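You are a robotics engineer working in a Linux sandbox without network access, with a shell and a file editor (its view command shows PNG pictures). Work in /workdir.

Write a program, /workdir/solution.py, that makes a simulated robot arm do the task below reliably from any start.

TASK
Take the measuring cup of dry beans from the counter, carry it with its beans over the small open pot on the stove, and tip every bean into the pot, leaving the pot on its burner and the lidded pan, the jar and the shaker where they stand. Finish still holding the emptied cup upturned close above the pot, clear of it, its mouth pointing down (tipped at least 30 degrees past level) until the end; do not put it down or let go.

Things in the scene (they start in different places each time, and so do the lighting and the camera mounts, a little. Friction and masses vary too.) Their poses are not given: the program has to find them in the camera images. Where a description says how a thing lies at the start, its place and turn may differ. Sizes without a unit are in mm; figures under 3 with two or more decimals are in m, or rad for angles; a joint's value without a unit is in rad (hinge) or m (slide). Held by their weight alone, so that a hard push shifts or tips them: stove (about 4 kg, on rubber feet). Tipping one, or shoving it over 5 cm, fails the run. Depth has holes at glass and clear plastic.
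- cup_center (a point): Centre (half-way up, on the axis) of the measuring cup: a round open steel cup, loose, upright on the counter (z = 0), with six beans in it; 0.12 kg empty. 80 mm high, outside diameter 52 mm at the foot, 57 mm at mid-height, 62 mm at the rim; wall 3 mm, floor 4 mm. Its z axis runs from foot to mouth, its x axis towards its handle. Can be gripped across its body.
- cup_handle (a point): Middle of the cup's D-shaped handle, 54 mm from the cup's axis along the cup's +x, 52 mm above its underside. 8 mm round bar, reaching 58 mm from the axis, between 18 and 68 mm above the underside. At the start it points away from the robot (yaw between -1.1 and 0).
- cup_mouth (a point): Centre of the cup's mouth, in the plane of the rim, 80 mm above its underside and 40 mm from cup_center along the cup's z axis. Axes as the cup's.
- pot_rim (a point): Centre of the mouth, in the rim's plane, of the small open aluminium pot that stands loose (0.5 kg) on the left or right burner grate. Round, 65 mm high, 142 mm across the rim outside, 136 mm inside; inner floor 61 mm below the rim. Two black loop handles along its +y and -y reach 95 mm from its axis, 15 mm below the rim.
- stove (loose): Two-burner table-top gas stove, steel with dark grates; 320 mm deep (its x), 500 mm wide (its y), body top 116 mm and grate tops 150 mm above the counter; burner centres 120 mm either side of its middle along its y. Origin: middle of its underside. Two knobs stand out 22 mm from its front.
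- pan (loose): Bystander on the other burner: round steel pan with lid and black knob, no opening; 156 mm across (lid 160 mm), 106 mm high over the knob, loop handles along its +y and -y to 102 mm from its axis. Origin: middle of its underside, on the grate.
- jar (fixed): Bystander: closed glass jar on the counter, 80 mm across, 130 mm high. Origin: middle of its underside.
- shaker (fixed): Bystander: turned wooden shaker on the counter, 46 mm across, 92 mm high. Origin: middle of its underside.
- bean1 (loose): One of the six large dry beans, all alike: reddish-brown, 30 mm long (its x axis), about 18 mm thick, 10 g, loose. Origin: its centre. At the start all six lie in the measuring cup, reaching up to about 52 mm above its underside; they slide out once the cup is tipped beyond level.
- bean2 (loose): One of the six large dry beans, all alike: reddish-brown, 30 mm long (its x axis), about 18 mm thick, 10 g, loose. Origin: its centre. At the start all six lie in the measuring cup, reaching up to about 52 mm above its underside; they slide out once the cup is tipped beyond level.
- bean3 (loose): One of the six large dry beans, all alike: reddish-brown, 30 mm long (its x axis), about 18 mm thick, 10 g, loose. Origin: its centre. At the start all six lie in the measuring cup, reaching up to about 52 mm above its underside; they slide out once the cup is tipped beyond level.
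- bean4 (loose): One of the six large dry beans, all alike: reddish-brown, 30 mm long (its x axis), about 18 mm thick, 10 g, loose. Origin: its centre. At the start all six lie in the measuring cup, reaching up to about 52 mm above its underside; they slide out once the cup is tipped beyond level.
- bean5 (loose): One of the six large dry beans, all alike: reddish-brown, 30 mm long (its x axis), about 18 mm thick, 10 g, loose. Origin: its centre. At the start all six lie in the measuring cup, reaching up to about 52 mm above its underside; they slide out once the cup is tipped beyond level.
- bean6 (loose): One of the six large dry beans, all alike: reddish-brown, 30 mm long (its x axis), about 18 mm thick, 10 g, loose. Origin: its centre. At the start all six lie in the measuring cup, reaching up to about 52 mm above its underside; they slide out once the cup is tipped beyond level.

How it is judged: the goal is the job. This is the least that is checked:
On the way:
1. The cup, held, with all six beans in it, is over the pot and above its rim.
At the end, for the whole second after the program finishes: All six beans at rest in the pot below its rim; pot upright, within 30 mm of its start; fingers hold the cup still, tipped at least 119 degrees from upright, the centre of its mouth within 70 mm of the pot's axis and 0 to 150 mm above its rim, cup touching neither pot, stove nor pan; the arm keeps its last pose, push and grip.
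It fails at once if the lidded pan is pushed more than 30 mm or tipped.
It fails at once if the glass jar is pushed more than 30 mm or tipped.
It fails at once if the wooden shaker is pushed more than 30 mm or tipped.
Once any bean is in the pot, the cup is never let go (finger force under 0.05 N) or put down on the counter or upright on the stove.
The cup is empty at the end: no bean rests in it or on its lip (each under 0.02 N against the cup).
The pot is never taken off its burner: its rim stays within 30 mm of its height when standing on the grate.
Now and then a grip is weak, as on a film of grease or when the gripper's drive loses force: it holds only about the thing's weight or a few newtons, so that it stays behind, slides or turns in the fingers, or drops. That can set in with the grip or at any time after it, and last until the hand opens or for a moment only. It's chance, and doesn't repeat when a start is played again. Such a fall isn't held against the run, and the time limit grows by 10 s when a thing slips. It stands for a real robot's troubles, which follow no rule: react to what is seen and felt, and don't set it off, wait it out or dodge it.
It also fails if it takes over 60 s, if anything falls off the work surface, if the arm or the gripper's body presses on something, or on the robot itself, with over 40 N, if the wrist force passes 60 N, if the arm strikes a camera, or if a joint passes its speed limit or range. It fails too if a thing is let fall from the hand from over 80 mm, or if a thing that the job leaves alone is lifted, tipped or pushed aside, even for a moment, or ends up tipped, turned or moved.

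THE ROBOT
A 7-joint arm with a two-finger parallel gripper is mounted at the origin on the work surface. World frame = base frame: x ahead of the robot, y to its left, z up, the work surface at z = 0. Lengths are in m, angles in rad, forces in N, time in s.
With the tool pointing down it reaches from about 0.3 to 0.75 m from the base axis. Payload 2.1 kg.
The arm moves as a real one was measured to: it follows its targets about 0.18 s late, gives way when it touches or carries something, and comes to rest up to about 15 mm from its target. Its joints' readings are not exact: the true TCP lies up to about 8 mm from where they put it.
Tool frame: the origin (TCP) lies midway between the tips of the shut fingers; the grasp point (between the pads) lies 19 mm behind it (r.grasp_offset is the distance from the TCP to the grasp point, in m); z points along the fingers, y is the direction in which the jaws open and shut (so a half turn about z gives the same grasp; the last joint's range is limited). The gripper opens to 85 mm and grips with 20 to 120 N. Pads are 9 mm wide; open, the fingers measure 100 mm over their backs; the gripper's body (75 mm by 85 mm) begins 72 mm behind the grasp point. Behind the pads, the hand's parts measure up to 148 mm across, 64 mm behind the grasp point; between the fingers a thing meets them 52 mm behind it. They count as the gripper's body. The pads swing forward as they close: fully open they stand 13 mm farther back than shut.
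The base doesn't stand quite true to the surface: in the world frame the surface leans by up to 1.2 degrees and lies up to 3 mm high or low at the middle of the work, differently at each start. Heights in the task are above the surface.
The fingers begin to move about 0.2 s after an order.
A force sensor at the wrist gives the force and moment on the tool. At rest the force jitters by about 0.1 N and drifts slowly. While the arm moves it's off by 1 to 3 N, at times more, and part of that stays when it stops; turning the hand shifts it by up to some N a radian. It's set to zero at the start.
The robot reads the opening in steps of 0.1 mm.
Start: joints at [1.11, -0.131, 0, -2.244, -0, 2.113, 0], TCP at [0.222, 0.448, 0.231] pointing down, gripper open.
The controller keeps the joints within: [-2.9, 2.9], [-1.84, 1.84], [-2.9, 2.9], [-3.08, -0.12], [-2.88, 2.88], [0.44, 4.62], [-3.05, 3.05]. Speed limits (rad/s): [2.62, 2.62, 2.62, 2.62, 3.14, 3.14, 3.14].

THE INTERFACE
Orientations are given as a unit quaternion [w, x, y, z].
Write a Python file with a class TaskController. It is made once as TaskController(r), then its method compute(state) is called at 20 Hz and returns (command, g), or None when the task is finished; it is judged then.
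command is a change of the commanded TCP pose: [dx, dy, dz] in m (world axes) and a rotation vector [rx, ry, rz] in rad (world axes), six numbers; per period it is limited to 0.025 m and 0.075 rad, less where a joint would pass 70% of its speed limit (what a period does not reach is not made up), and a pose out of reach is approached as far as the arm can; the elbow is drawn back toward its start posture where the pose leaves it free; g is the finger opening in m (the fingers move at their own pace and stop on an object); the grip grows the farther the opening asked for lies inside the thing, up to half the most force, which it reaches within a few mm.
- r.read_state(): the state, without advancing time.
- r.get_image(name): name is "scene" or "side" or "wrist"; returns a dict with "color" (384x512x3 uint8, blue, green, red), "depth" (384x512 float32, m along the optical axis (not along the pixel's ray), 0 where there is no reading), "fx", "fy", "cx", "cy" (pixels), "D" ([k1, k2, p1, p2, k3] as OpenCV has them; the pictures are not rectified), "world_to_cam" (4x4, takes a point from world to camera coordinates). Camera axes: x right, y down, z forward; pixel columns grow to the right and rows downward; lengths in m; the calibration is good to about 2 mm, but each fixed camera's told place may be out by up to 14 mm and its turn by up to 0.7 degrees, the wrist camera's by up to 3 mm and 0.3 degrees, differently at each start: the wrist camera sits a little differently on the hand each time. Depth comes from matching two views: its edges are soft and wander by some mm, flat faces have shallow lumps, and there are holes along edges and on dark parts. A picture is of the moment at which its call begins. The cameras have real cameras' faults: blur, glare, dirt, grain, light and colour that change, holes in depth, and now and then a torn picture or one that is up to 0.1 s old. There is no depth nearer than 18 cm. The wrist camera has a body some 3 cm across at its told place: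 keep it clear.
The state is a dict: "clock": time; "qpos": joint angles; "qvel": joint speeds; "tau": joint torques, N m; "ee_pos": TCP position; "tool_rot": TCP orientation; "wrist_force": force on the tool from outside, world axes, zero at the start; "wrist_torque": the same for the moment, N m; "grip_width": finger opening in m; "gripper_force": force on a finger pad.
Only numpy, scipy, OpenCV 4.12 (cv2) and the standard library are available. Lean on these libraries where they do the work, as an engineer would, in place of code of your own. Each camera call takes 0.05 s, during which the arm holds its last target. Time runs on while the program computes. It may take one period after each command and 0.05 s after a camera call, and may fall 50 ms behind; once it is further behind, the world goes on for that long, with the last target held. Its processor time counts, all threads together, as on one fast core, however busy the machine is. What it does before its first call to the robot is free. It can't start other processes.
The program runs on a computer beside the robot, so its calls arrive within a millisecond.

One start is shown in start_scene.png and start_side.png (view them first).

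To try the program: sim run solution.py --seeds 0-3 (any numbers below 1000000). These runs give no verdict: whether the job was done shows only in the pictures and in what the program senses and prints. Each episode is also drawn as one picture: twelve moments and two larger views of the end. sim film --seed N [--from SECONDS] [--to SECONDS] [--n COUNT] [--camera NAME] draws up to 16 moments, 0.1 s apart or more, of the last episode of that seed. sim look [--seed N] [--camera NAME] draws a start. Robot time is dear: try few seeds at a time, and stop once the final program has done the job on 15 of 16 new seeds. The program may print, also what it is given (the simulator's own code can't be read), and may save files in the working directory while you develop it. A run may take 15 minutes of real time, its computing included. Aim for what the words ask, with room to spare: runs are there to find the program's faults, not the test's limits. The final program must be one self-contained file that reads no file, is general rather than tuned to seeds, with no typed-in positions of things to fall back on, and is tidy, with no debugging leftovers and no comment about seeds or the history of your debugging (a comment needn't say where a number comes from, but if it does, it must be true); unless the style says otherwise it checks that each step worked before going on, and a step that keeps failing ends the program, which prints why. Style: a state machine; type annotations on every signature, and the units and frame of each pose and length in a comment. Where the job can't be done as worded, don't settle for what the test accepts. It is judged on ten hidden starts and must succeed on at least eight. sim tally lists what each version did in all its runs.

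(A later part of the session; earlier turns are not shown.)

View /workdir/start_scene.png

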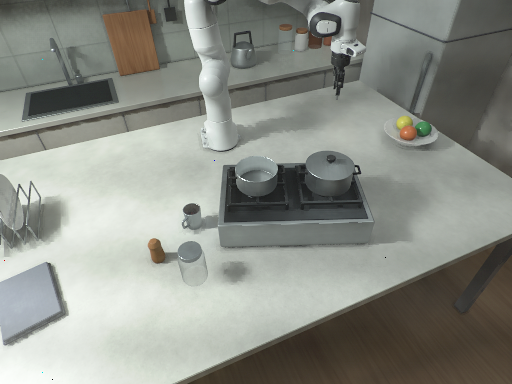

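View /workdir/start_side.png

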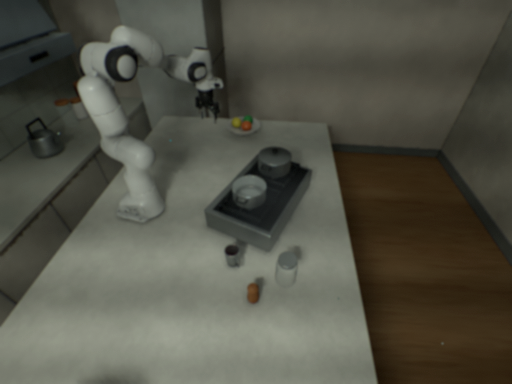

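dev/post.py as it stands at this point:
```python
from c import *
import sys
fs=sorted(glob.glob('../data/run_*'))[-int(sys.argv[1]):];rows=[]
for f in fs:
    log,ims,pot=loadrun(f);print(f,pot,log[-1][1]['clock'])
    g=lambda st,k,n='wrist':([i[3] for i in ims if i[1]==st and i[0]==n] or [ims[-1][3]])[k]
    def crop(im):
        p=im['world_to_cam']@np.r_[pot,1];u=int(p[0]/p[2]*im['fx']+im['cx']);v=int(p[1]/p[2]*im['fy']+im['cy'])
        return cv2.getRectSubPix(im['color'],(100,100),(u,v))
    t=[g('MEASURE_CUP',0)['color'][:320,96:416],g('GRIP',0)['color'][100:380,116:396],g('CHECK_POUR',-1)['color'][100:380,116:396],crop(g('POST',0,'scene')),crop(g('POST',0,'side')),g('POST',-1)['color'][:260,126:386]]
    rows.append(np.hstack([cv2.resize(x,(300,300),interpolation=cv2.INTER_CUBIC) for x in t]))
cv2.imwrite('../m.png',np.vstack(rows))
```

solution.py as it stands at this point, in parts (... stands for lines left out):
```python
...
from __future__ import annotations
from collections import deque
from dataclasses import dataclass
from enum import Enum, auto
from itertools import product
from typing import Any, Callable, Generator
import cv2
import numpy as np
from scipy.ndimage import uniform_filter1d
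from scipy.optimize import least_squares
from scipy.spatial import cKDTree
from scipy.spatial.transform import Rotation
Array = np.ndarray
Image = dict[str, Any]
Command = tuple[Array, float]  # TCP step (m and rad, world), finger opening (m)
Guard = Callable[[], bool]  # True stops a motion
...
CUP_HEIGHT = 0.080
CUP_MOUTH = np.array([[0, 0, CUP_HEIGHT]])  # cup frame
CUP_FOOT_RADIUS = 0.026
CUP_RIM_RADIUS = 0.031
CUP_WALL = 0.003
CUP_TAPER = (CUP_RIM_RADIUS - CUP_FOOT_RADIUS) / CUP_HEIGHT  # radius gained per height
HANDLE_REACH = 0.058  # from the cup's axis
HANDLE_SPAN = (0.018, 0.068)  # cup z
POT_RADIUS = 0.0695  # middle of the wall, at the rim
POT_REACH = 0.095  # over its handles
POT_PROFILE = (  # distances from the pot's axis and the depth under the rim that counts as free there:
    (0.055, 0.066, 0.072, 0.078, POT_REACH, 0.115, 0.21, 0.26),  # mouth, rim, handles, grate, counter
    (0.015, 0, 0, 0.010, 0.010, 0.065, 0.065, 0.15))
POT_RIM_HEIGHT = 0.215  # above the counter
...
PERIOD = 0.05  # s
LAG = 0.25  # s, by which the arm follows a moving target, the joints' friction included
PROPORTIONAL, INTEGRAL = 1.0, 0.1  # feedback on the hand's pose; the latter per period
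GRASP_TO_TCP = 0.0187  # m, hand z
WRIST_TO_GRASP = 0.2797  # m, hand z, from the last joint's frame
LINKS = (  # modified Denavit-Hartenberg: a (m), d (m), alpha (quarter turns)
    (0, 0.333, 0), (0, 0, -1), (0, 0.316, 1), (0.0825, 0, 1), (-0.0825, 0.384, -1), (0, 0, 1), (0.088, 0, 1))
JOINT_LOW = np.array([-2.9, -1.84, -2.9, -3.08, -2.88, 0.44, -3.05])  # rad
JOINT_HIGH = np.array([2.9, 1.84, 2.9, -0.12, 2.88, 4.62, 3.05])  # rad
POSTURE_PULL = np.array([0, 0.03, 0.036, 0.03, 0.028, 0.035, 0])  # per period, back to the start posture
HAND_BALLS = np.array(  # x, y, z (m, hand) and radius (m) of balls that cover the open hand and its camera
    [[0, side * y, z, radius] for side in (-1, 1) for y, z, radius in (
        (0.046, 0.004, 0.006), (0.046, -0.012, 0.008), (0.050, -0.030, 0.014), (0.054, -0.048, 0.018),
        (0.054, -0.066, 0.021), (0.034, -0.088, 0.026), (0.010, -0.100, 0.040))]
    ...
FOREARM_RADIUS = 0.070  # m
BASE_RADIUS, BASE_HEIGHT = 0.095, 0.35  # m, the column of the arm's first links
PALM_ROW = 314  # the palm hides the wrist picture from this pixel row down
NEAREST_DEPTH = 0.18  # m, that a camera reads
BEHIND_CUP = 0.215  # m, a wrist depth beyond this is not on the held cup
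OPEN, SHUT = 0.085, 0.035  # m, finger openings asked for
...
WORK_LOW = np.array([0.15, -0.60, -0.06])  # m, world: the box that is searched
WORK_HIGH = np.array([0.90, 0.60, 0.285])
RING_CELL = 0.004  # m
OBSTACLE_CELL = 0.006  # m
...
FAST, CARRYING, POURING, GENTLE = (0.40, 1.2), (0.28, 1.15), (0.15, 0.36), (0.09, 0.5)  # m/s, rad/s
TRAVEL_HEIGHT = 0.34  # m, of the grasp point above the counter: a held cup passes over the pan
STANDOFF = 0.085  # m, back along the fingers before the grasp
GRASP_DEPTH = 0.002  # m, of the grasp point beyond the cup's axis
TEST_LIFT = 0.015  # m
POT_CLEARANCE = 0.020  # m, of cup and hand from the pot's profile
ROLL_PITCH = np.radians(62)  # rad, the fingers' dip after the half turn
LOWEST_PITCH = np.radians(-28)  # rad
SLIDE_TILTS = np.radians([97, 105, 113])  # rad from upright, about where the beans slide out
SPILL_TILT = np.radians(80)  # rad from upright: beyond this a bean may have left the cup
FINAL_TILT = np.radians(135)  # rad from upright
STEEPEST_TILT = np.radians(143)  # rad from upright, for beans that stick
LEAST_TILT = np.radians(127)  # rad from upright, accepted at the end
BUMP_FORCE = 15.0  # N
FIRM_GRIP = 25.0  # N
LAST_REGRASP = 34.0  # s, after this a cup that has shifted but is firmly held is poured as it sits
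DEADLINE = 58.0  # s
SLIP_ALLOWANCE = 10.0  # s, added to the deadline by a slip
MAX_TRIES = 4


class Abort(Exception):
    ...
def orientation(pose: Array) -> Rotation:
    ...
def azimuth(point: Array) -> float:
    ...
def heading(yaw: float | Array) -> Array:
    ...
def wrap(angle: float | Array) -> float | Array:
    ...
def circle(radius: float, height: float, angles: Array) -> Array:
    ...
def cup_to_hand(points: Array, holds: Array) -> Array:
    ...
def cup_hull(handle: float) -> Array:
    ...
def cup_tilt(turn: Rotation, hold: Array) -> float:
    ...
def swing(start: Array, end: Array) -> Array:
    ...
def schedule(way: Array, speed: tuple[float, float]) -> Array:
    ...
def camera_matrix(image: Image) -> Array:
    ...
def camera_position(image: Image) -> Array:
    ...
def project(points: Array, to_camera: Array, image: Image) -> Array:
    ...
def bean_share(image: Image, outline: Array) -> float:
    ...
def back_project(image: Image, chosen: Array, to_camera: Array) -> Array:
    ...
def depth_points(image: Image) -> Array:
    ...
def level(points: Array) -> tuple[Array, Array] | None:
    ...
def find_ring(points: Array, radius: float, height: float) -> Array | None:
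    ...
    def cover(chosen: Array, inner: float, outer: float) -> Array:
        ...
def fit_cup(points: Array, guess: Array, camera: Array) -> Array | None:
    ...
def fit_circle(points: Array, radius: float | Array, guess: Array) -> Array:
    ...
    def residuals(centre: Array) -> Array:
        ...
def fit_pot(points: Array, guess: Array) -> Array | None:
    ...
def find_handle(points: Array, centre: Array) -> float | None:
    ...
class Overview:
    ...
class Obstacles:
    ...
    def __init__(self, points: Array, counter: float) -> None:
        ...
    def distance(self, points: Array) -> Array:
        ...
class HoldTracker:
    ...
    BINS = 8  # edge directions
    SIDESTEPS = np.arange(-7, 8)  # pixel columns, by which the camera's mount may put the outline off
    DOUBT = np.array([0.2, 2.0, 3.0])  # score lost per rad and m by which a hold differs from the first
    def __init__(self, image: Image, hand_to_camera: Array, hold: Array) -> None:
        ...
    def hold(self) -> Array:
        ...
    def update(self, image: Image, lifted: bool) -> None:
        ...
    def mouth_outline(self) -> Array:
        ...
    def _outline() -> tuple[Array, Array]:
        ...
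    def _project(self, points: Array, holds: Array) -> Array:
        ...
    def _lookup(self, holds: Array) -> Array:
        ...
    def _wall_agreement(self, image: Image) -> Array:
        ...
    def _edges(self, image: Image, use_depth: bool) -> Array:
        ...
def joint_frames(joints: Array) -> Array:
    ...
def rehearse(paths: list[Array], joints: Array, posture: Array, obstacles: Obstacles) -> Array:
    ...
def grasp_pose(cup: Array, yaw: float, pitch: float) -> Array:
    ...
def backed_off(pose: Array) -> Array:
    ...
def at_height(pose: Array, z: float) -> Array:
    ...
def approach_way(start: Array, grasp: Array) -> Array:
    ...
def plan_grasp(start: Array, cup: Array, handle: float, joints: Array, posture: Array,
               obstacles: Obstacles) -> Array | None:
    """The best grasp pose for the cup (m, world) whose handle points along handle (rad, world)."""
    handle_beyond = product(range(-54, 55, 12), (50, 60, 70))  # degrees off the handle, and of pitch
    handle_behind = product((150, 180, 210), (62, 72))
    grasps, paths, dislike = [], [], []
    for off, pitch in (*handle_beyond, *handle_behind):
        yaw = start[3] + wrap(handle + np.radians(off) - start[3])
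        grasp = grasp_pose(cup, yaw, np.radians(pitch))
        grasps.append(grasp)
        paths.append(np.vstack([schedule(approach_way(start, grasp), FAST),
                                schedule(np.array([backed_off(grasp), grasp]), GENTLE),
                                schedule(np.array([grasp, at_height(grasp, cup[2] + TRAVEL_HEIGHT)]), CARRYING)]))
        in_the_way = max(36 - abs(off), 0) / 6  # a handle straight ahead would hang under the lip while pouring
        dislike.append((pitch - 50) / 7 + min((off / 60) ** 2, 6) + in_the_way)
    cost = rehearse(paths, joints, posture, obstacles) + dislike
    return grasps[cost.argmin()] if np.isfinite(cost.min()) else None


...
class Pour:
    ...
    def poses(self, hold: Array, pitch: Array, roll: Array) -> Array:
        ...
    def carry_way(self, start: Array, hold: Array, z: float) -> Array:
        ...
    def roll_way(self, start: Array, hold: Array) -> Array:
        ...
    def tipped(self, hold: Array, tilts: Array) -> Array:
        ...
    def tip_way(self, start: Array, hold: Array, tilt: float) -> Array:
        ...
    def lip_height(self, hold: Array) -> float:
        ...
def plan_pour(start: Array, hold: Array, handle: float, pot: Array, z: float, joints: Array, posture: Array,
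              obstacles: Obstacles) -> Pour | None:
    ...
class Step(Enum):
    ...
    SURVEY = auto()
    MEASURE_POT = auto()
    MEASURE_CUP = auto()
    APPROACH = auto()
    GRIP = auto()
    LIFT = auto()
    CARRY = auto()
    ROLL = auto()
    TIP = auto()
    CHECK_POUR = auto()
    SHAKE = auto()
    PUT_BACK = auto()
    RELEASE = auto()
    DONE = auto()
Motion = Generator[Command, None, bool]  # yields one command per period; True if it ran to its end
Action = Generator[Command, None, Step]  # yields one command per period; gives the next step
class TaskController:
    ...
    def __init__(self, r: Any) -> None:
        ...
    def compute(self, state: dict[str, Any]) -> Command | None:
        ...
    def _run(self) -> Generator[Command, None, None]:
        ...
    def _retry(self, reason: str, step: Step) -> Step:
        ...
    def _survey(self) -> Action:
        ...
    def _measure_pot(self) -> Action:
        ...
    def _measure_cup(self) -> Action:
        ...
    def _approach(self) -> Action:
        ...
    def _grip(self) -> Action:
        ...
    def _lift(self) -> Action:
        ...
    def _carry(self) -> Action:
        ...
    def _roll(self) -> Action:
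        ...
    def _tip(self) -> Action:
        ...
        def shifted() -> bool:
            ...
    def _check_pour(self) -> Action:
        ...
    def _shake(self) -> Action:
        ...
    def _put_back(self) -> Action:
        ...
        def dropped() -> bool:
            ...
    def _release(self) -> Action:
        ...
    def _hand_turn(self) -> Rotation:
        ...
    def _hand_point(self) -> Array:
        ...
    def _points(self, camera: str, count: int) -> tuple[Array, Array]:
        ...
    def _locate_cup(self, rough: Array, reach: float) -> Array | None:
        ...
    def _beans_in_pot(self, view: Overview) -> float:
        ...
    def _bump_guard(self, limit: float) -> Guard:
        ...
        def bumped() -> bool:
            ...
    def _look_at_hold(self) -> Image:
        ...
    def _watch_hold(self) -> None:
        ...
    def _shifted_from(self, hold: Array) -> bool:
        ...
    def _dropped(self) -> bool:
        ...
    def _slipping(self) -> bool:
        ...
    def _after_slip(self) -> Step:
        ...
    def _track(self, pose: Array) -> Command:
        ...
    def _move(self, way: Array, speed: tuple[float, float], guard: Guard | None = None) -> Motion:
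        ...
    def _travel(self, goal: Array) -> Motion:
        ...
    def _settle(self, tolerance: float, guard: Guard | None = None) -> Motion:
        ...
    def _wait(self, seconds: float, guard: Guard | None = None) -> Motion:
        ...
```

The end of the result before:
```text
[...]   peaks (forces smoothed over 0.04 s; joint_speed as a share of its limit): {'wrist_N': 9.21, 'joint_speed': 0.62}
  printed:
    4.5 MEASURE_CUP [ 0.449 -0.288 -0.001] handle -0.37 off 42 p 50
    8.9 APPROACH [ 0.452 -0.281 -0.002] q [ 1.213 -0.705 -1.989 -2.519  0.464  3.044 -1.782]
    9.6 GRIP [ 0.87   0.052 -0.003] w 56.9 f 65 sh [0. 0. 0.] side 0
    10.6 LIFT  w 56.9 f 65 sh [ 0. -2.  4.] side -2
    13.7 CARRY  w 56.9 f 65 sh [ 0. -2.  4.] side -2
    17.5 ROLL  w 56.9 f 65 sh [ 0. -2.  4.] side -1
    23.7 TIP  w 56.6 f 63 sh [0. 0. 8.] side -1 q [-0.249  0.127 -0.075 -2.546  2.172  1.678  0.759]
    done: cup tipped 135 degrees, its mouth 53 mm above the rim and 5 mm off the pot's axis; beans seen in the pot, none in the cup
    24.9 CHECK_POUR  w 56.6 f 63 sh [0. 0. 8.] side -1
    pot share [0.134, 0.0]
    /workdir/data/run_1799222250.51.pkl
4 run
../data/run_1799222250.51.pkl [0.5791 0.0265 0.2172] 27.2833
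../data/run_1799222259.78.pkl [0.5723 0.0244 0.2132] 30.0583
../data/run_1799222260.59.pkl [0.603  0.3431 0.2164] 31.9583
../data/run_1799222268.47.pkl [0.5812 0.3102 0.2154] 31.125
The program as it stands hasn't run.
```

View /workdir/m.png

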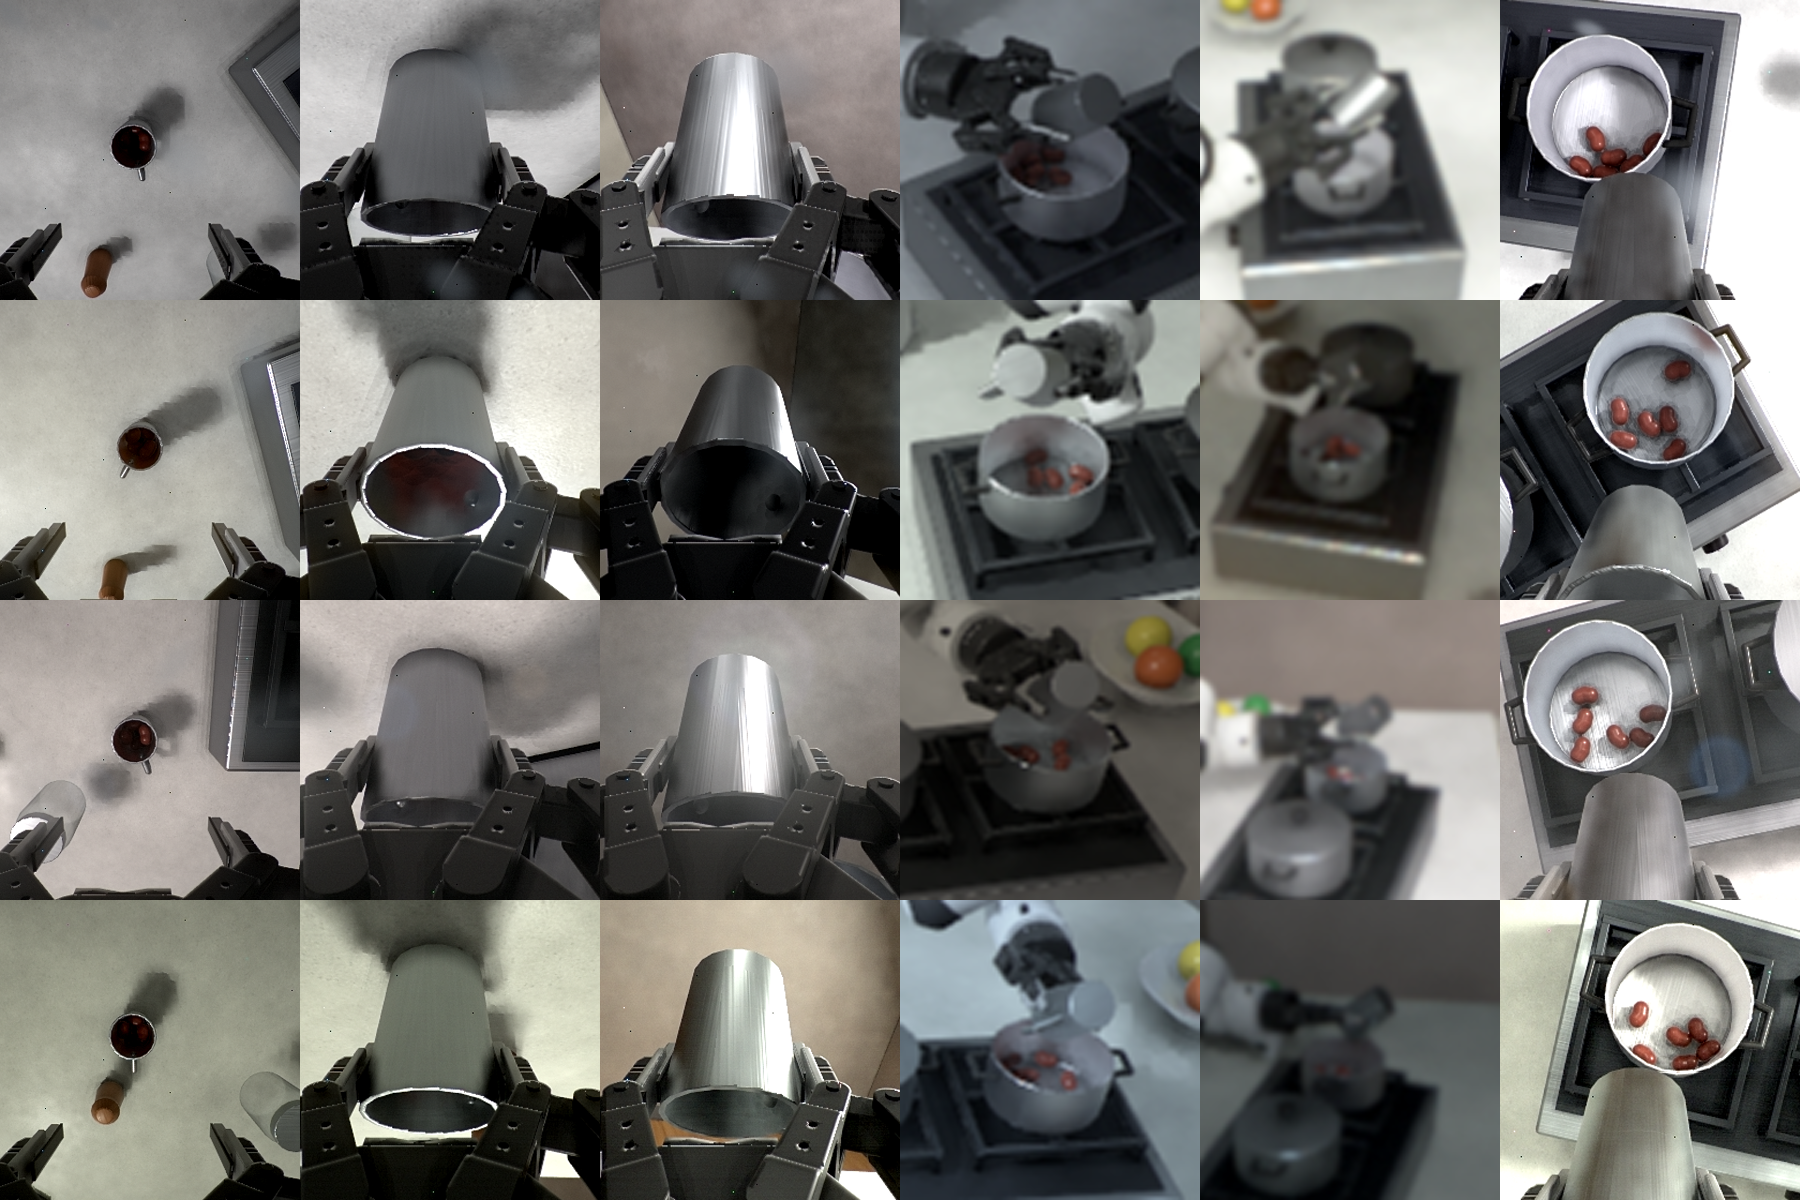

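```bash
cd /workdir; (sed 's/in (\*handle_beyond, \*handle_behind)/in handle_behind/' solution.py; cat dev/tail.py) > dev/d.py; sim run dev/d.py --seeds 1-1 | grep -Ev "SURVEY $|MEASURE_POT|drawn"; sim tally | tail -3; cd dev; python3 post.py 1; grep "off -\?150" mc.txt
```

View /workdir/m.png

```text
seed 1: ran (34.35 s, 0.15 s of it while the program computed)
  peaks (forces smoothed over 0.04 s; joint_speed as a share of its limit): {'wrist_N': 7.86, 'joint_speed': 0.63}
  printed:
    5.0 MEASURE_CUP [ 0.578 -0.249  0.002] handle -0.47 off 150 p 62
    12.5 APPROACH [ 0.579 -0.242 -0.001] q [-0.57   0.85   0.113 -1.313  0.146  1.727 -2.679]
    13.2 GRIP [ 1.084  0.053 -0.003] w 58.6 f 64 sh [0. 0. 0.] side 0
    14.2 LIFT  w 58.6 f 64 sh [0. 0. 0.] side -1
    18.4 CARRY  w 58.6 f 64 sh [0. 0. 0.] side -1
    22.2 ROLL  w 58.6 f 64 sh [ 3. -4. -2.] side -1
    28.1 TIP  w 58.1 f 63 sh [ 6. -6.  0.] side -1 q [ 0.914  0.441 -0.308 -2.177 -2.276  1.659 -0.341]
    done: cup tipped 132 degrees, its mouth 84 mm above the rim and 2 mm off the pot's axis; beans seen in the pot, none in the cup
    30.4 CHECK_POUR  w 58.1 f 63 sh [ 6. -6.  0.] side -1
    pot share [0.064, 0.0]
    /workdir/data/run_1799222375.76.pkl
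1 run
version 10, dev/d.py: 4 runs, on seeds 101-104; peak wrist force 9 N, highest fall 63 mm, largest shift of a thing to be left alone 0 mm
version 11, dev/d.py: 1 runs, on seeds 1; peak wrist force 8 N, highest fall 56 mm, largest shift of a thing to be left alone 0 mm
The program as it stands hasn't run.
../data/run_1799222375.76.pkl [0.6508 0.2404 0.2169] 32.95
cup r0.57 gap 0.072 off 150 d 113 p 62 m 0.61 cl 0.042 q5 0.4 t 0.08 0.14 | pot r0.52 side 1 d -35 m 0.36 T 10.4 [0.065 0.057 0.041 0.058]
cup r0.47 gap 0.075 off 150 d 122 p 62 m 0.39 cl 0.042 q5 0.4 t 0.07 0.13 | pot r0.51 side 1 d -50 m 0.44 T 10.6 [0.065 0.057 0.041 0.058]
cup r0.50 gap 0.065 off 150 d 130 p 62 m 0.35 cl 0.042 q5 0.4 t 0.07 0.14 | pot r0.54 side 1 d 35 m 0.41 T 10.6 [0.065 0.057 0.041 0.058]
cup r0.57 gap 0.076 off 150 d 141 p 62 m 0.35 cl 0.042 q5 0.2 t 0.08 0.14 | pot r0.53 side -1 d 50 m 0.37 T 9.9 [0.065 0.057 0.041 0.058]
```

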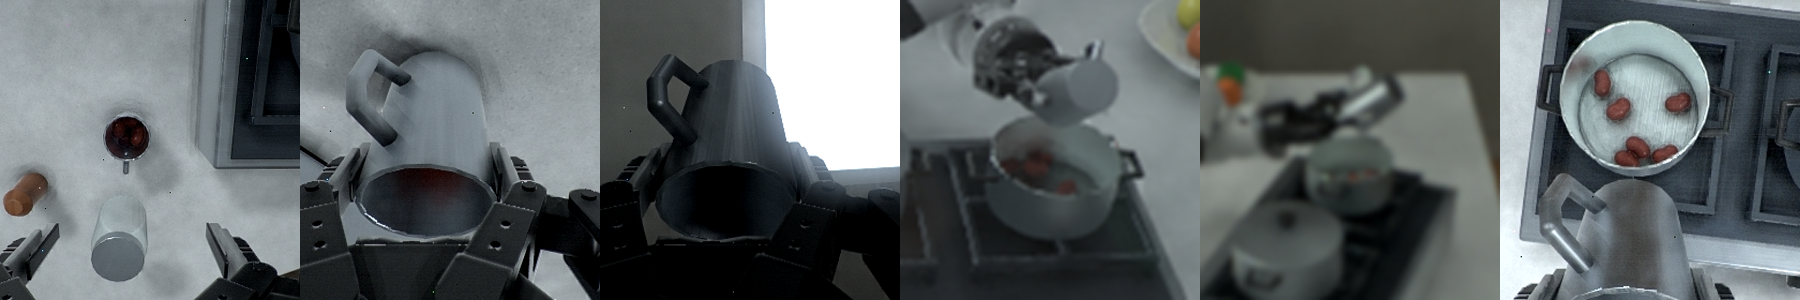

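```bash
cd /workdir; sed -i 's/^LAST_REGRASP = 34.0/LAST_REGRASP = 31.0/' solution.py; sim run solution.py --seeds 200-207 | grep -v -E "drawn|printed"; sim tally | tail -1
```

```text
seed 200: ran (26.92 s, 0.12 s of it while the program computed)
  peaks (forces smoothed over 0.04 s; joint_speed as a share of its limit): {'wrist_N': 6.24, 'joint_speed': 0.6}
    done: cup tipped 135 degrees, its mouth 55 mm above the rim and 7 mm off the pot's axis; beans seen in the pot, none in the cup
seed 201: ran (30.08 s, 0.23 s of it while the program computed)
  peaks (forces smoothed over 0.04 s; joint_speed as a share of its limit): {'wrist_N': 5.52, 'joint_speed': 0.6}
    done: cup tipped 135 degrees, its mouth 50 mm above the rim and 1 mm off the pot's axis; beans seen in the pot, none in the cup
seed 202: ran (30.72 s, 0.28 s of it while the program computed)
  peaks (forces smoothed over 0.04 s; joint_speed as a share of its limit): {'wrist_N': 5.04, 'joint_speed': 0.66}
    done: cup tipped 135 degrees, its mouth 68 mm above the rim and 0 mm off the pot's axis; beans seen in the pot, none in the cup
seed 203: ran (25.66 s, 0.26 s of it while the program computed)
  peaks (forces smoothed over 0.04 s; joint_speed as a share of its limit): {'wrist_N': 6.71, 'joint_speed': 0.67}
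    done: cup tipped 132 degrees, its mouth 49 mm above the rim and 2 mm off the pot's axis; beans seen in the pot, none in the cup
seed 204: ran (28.51 s, 0.16 s of it while the program computed)
  peaks (forces smoothed over 0.04 s; joint_speed as a share of its limit): {'wrist_N': 10.39, 'joint_speed': 0.6}
    done: cup tipped 135 degrees, its mouth 53 mm above the rim and 3 mm off the pot's axis; beans seen in the pot, none in the cup
seed 205: ran (27.01 s, 0.16 s of it while the program computed)
  peaks (forces smoothed over 0.04 s; joint_speed as a share of its limit): {'wrist_N': 6.11, 'joint_speed': 0.62}
    done: cup tipped 136 degrees, its mouth 53 mm above the rim and 1 mm off the pot's axis; beans seen in the pot, none in the cup
seed 206: ran (30.94 s, 0.09 s of it while the program computed)
  peaks (forces smoothed over 0.04 s; joint_speed as a share of its limit): {'wrist_N': 6.65, 'joint_speed': 0.58}
    done: cup tipped 132 degrees, its mouth 55 mm above the rim and 1 mm off the pot's axis; beans seen in the pot, none in the cup
seed 207: ran (29.18 s, 0.18 s of it while the program computed)
  peaks (forces smoothed over 0.04 s; joint_speed as a share of its limit): {'wrist_N': 6.48, 'joint_speed': 0.6}
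    done: cup tipped 135 degrees, its mouth 57 mm above the rim and 2 mm off the pot's axis; beans seen in the pot, none in the cup
8 run
version 12, solution.py as it stands: 8 runs, on seeds 200-207; peak wrist force 10 N, highest fall 61 mm, largest shift of a thing to be left alone 0 mm
```

```bash
cd /workdir; sim run solution.py --seeds 208-215 | grep -v -E "drawn|printed"; sim tally | tail -1; for s in $(seq 200 215); do sim film --seed $s --from 59 --n 1 --camera scene >/dev/null; done
python3 - <<'E'
import cv2,glob,numpy as np
T=[]
for s in range(200,216):
    a=cv2.imread(glob.glob(f'pics/part_*_{s}.png')[0])[110:310,250:500];f=cv2.imread(glob.glob(f'pics/film_*_{s}.png')[0])
    b=f[675+125:675+285,600+230:600+390];w=f[675+180:675+420,170:410]
    t=np.hstack([cv2.resize(a,(500,400),interpolation=cv2.INTER_CUBIC),np.vstack([cv2.resize(b,(250,250),interpolation=cv2.INTER_CUBIC),cv2.resize(w,(250,150))])]);t=(255*(t/255.)**.75).astype(np.uint8)
    cv2.putText(t,str(s),(4,20),0,.7,(0,255,255),2);T.append(t)
for n in(0,1): cv2.imwrite(f'e{n}.png',np.vstack([np.hstack(T[n*8+i:n*8+i+2]) for i in range(0,8,2)]))
E
python3 - <<'E'
import ast,re
s=open('/workdir/solution.py').read();t=ast.parse(s)
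for n in ast.walk(t):
    if isinstance(n,ast.FunctionDef) and (n.returns is None or any(a.annotation is None and a.arg!='self' for a in n.args.args)): print('unannotated',n.name)
print('unused',[w for w in set(re.findall(r'\b[A-Z][A-Z_]{3,}\b',s)) if len(re.findall(r'\b'+w+r'\b',s))<2], re.findall(r'seed|debug|open\(|lambda',s), len(s.splitlines()))
E
```

View /workdir/e0.png

View /workdir/e1.png

```text
seed 208: ran (31.54 s, 0.24 s of it while the program computed)
  peaks (forces smoothed over 0.04 s; joint_speed as a share of its limit): {'wrist_N': 6.77, 'joint_speed': 0.58}
    done: cup tipped 135 degrees, its mouth 65 mm above the rim and 1 mm off the pot's axis; beans seen in the pot, none in the cup
seed 209: ran (38.68 s, 0.33 s of it while the program computed)
  peaks (forces smoothed over 0.04 s; joint_speed as a share of its limit): {'wrist_N': 6.39, 'joint_speed': 0.64}
    28.1 s: beans seen in the cup, or none in the pot; going to SHAKE
    31.5 s: beans seen in the cup, or none in the pot; going to SHAKE
    34.3 s: beans seen in the cup, or none in the pot; going to SHAKE
    stopped: beans seen in the cup, or none in the pot, 4 times
seed 210: ran (30.49 s, 0.19 s of it while the program computed)
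  peaks (forces smoothed over 0.04 s; joint_speed as a share of its limit): {'wrist_N': 6.23, 'joint_speed': 0.61}
    done: cup tipped 132 degrees, its mouth 62 mm above the rim and 3 mm off the pot's axis; beans seen in the pot, none in the cup
seed 211: ran (27.23 s, 0.28 s of it while the program computed)
  peaks (forces smoothed over 0.04 s; joint_speed as a share of its limit): {'wrist_N': 5.51, 'joint_speed': 0.63}
    done: cup tipped 135 degrees, its mouth 51 mm above the rim and 1 mm off the pot's axis; beans seen in the pot, none in the cup
seed 212: ran (28.92 s, 0.17 s of it while the program computed)
  peaks (forces smoothed over 0.04 s; joint_speed as a share of its limit): {'wrist_N': 6.77, 'joint_speed': 0.63}
    done: cup tipped 133 degrees, its mouth 58 mm above the rim and 1 mm off the pot's axis; beans seen in the pot, none in the cup
seed 213: ran (29.03 s, 0.23 s of it while the program computed)
  peaks (forces smoothed over 0.04 s; joint_speed as a share of its limit): {'wrist_N': 6.41, 'joint_speed': 0.63}
    done: cup tipped 135 degrees, its mouth 54 mm above the rim and 8 mm off the pot's axis; beans seen in the pot, none in the cup
seed 214: ran (29.07 s, 0.22 s of it while the program computed)
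  peaks (forces smoothed over 0.04 s; joint_speed as a share of its limit): {'wrist_N': 5.87, 'joint_speed': 0.62}
    done: cup tipped 135 degrees, its mouth 61 mm above the rim and 5 mm off the pot's axis; beans seen in the pot, none in the cup
seed 215: ran (36.03 s, 0.23 s of it while the program computed)
  peaks (forces smoothed over 0.04 s; joint_speed as a share of its limit): {'wrist_N': 8.92, 'joint_speed': 0.59}
    25.5 s: beans seen in the cup, or none in the pot; going to SHAKE
    28.8 s: beans seen in the cup, or none in the pot; going to SHAKE
    31.7 s: beans seen in the cup, or none in the pot; going to SHAKE
    stopped: beans seen in the cup, or none in the pot, 4 times
8 run
version 12, solution.py as it stands: 16 runs, on seeds 200-215; peak wrist force 10 N, highest fall 61 mm, largest shift of a thing to be left alone 0 mm
unused ['BORDER_CONSTANT'] [] 1023
```

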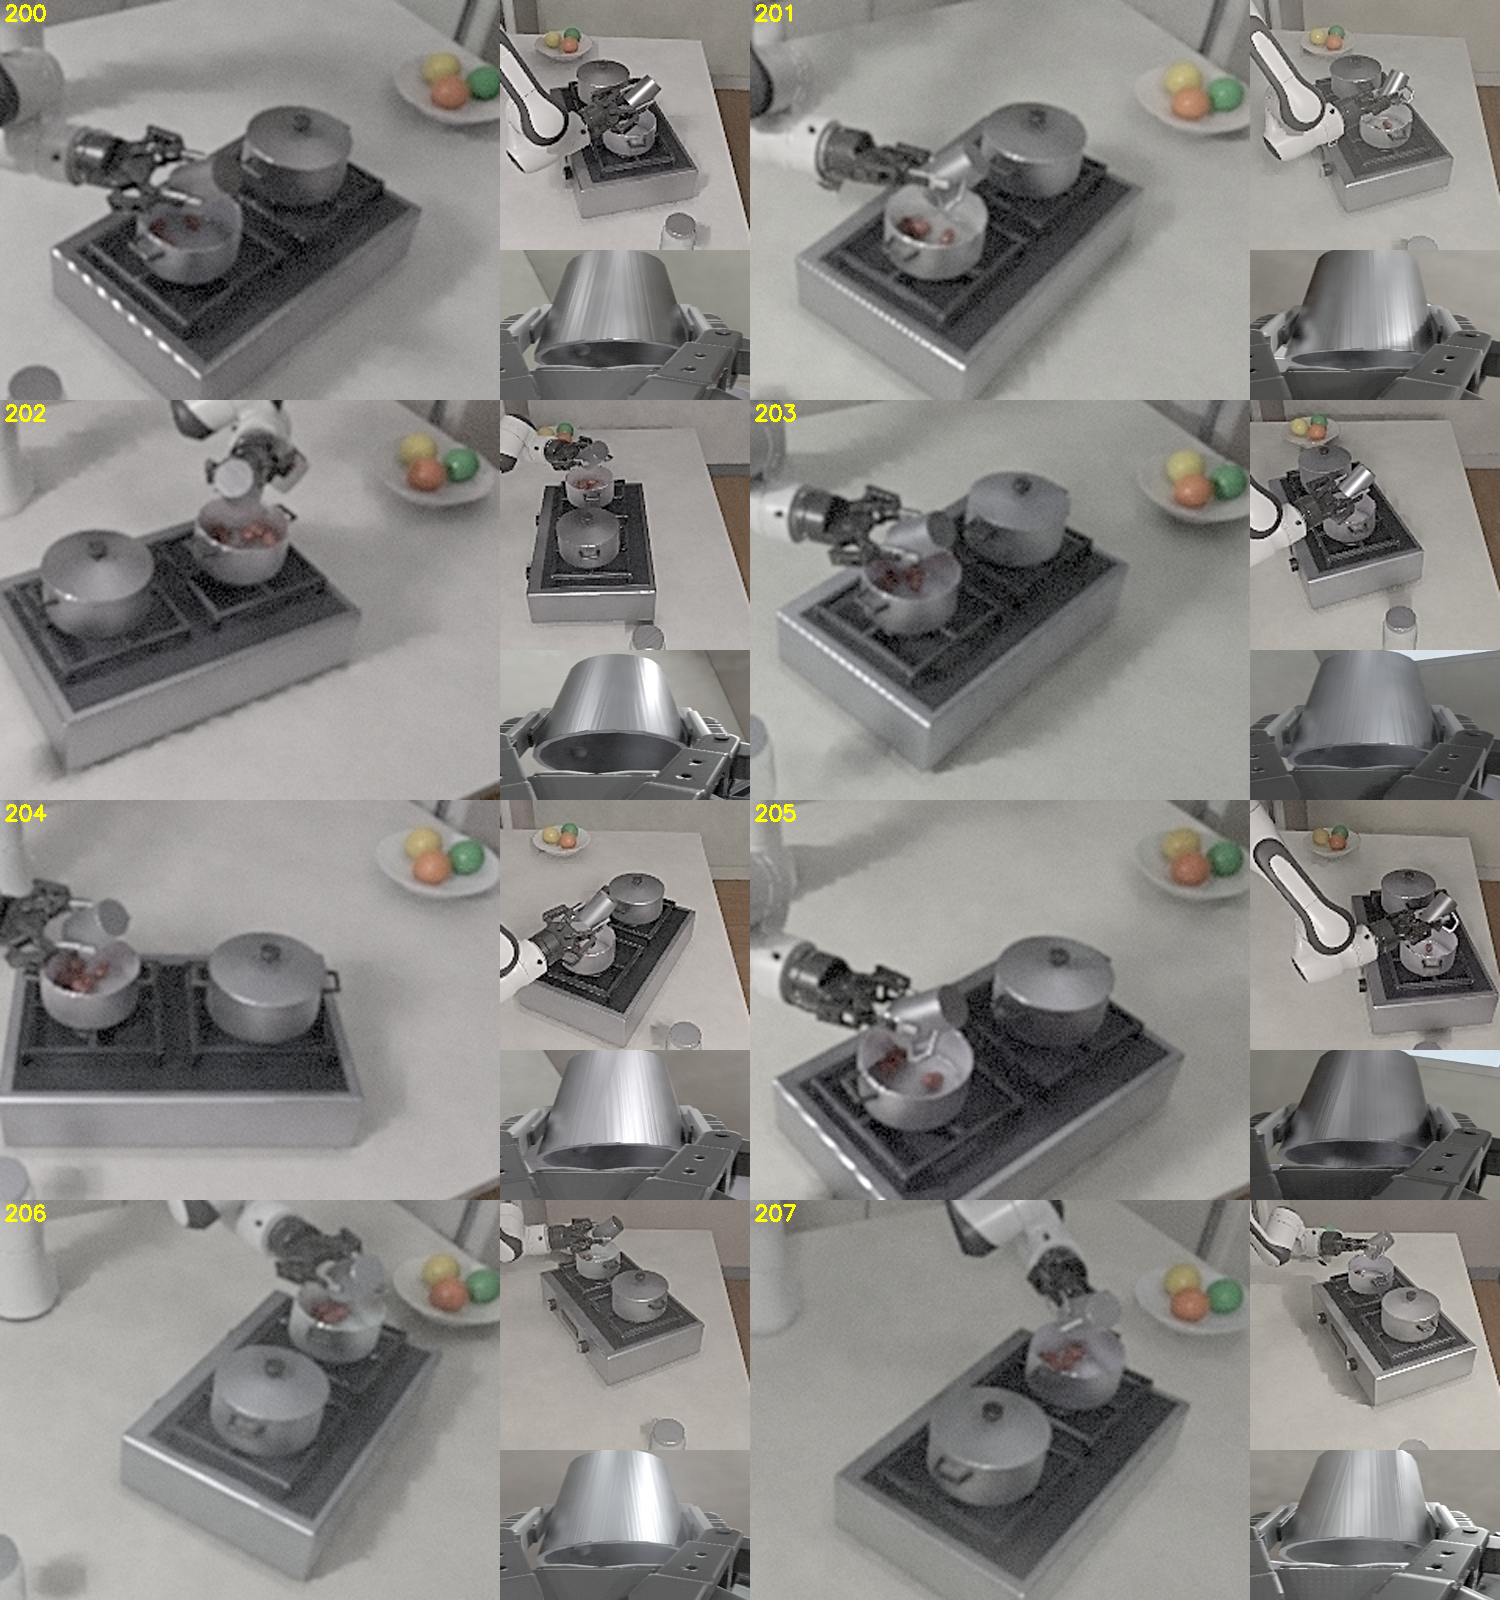

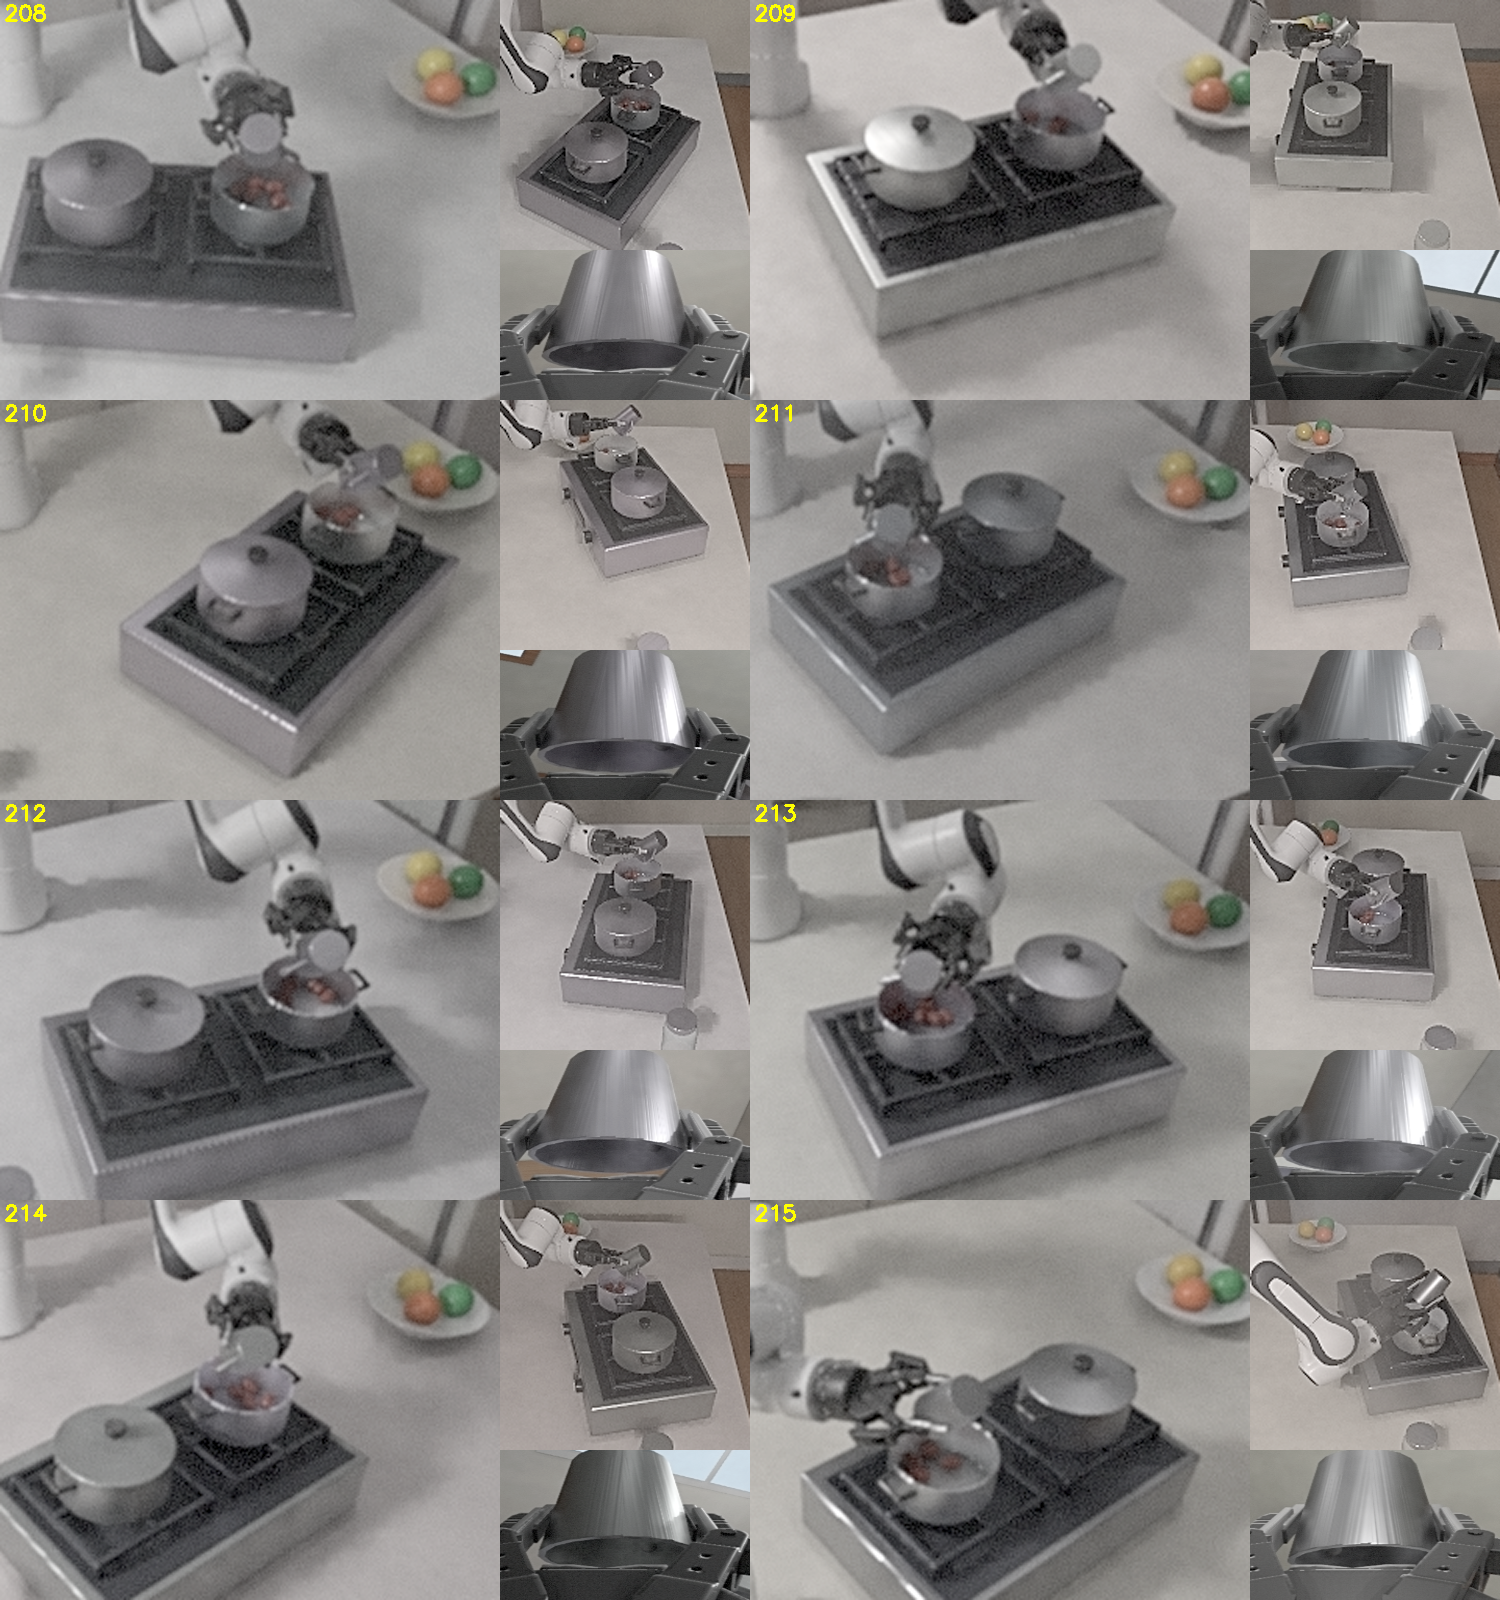

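```bash
cd /workdir; mv data/run_* data/ims_* data/old/; (cat solution.py dev/tail.py; cat <<'E'
def _r(s,reason,step):
    print('WOULD RETRY',reason); return Step.DONE if step is Step.SHAKE else _Base._retry(s,reason,step)
TaskController._retry=_r
E
) > dev/d.py; for s in 209 215; do sim run dev/d.py --seeds $s-$s | grep -E "seed|WOULD|share|done"; done; cd dev; python3 post.py 2
```

View /workdir/m.png

```text
seed 209: ran (30.96 s, 0.31 s of it while the program computed)
  peaks (forces smoothed over 0.04 s; joint_speed as a share of its limit): {'wrist_N': 6.35, 'joint_speed': 0.64}
    WOULD RETRY beans seen in the cup, or none in the pot
    pot share [0.0, 0.0]
seed 209 drawn, picture: /workdir/pics/film_71_209.png
seed 215: ran (29.0 s, 0.2 s of it while the program computed)
  peaks (forces smoothed over 0.04 s; joint_speed as a share of its limit): {'wrist_N': 8.9, 'joint_speed': 0.68}
    WOULD RETRY beans seen in the cup, or none in the pot
    pot share [0.0, 0.0]
seed 215 drawn, picture: /workdir/pics/film_72_215.png
../data/run_1799222931.13.pkl [0.4955 0.3169 0.2198] 29.5583
../data/run_1799223003.20.pkl [0.7096 0.0153 0.2139] 27.6
```

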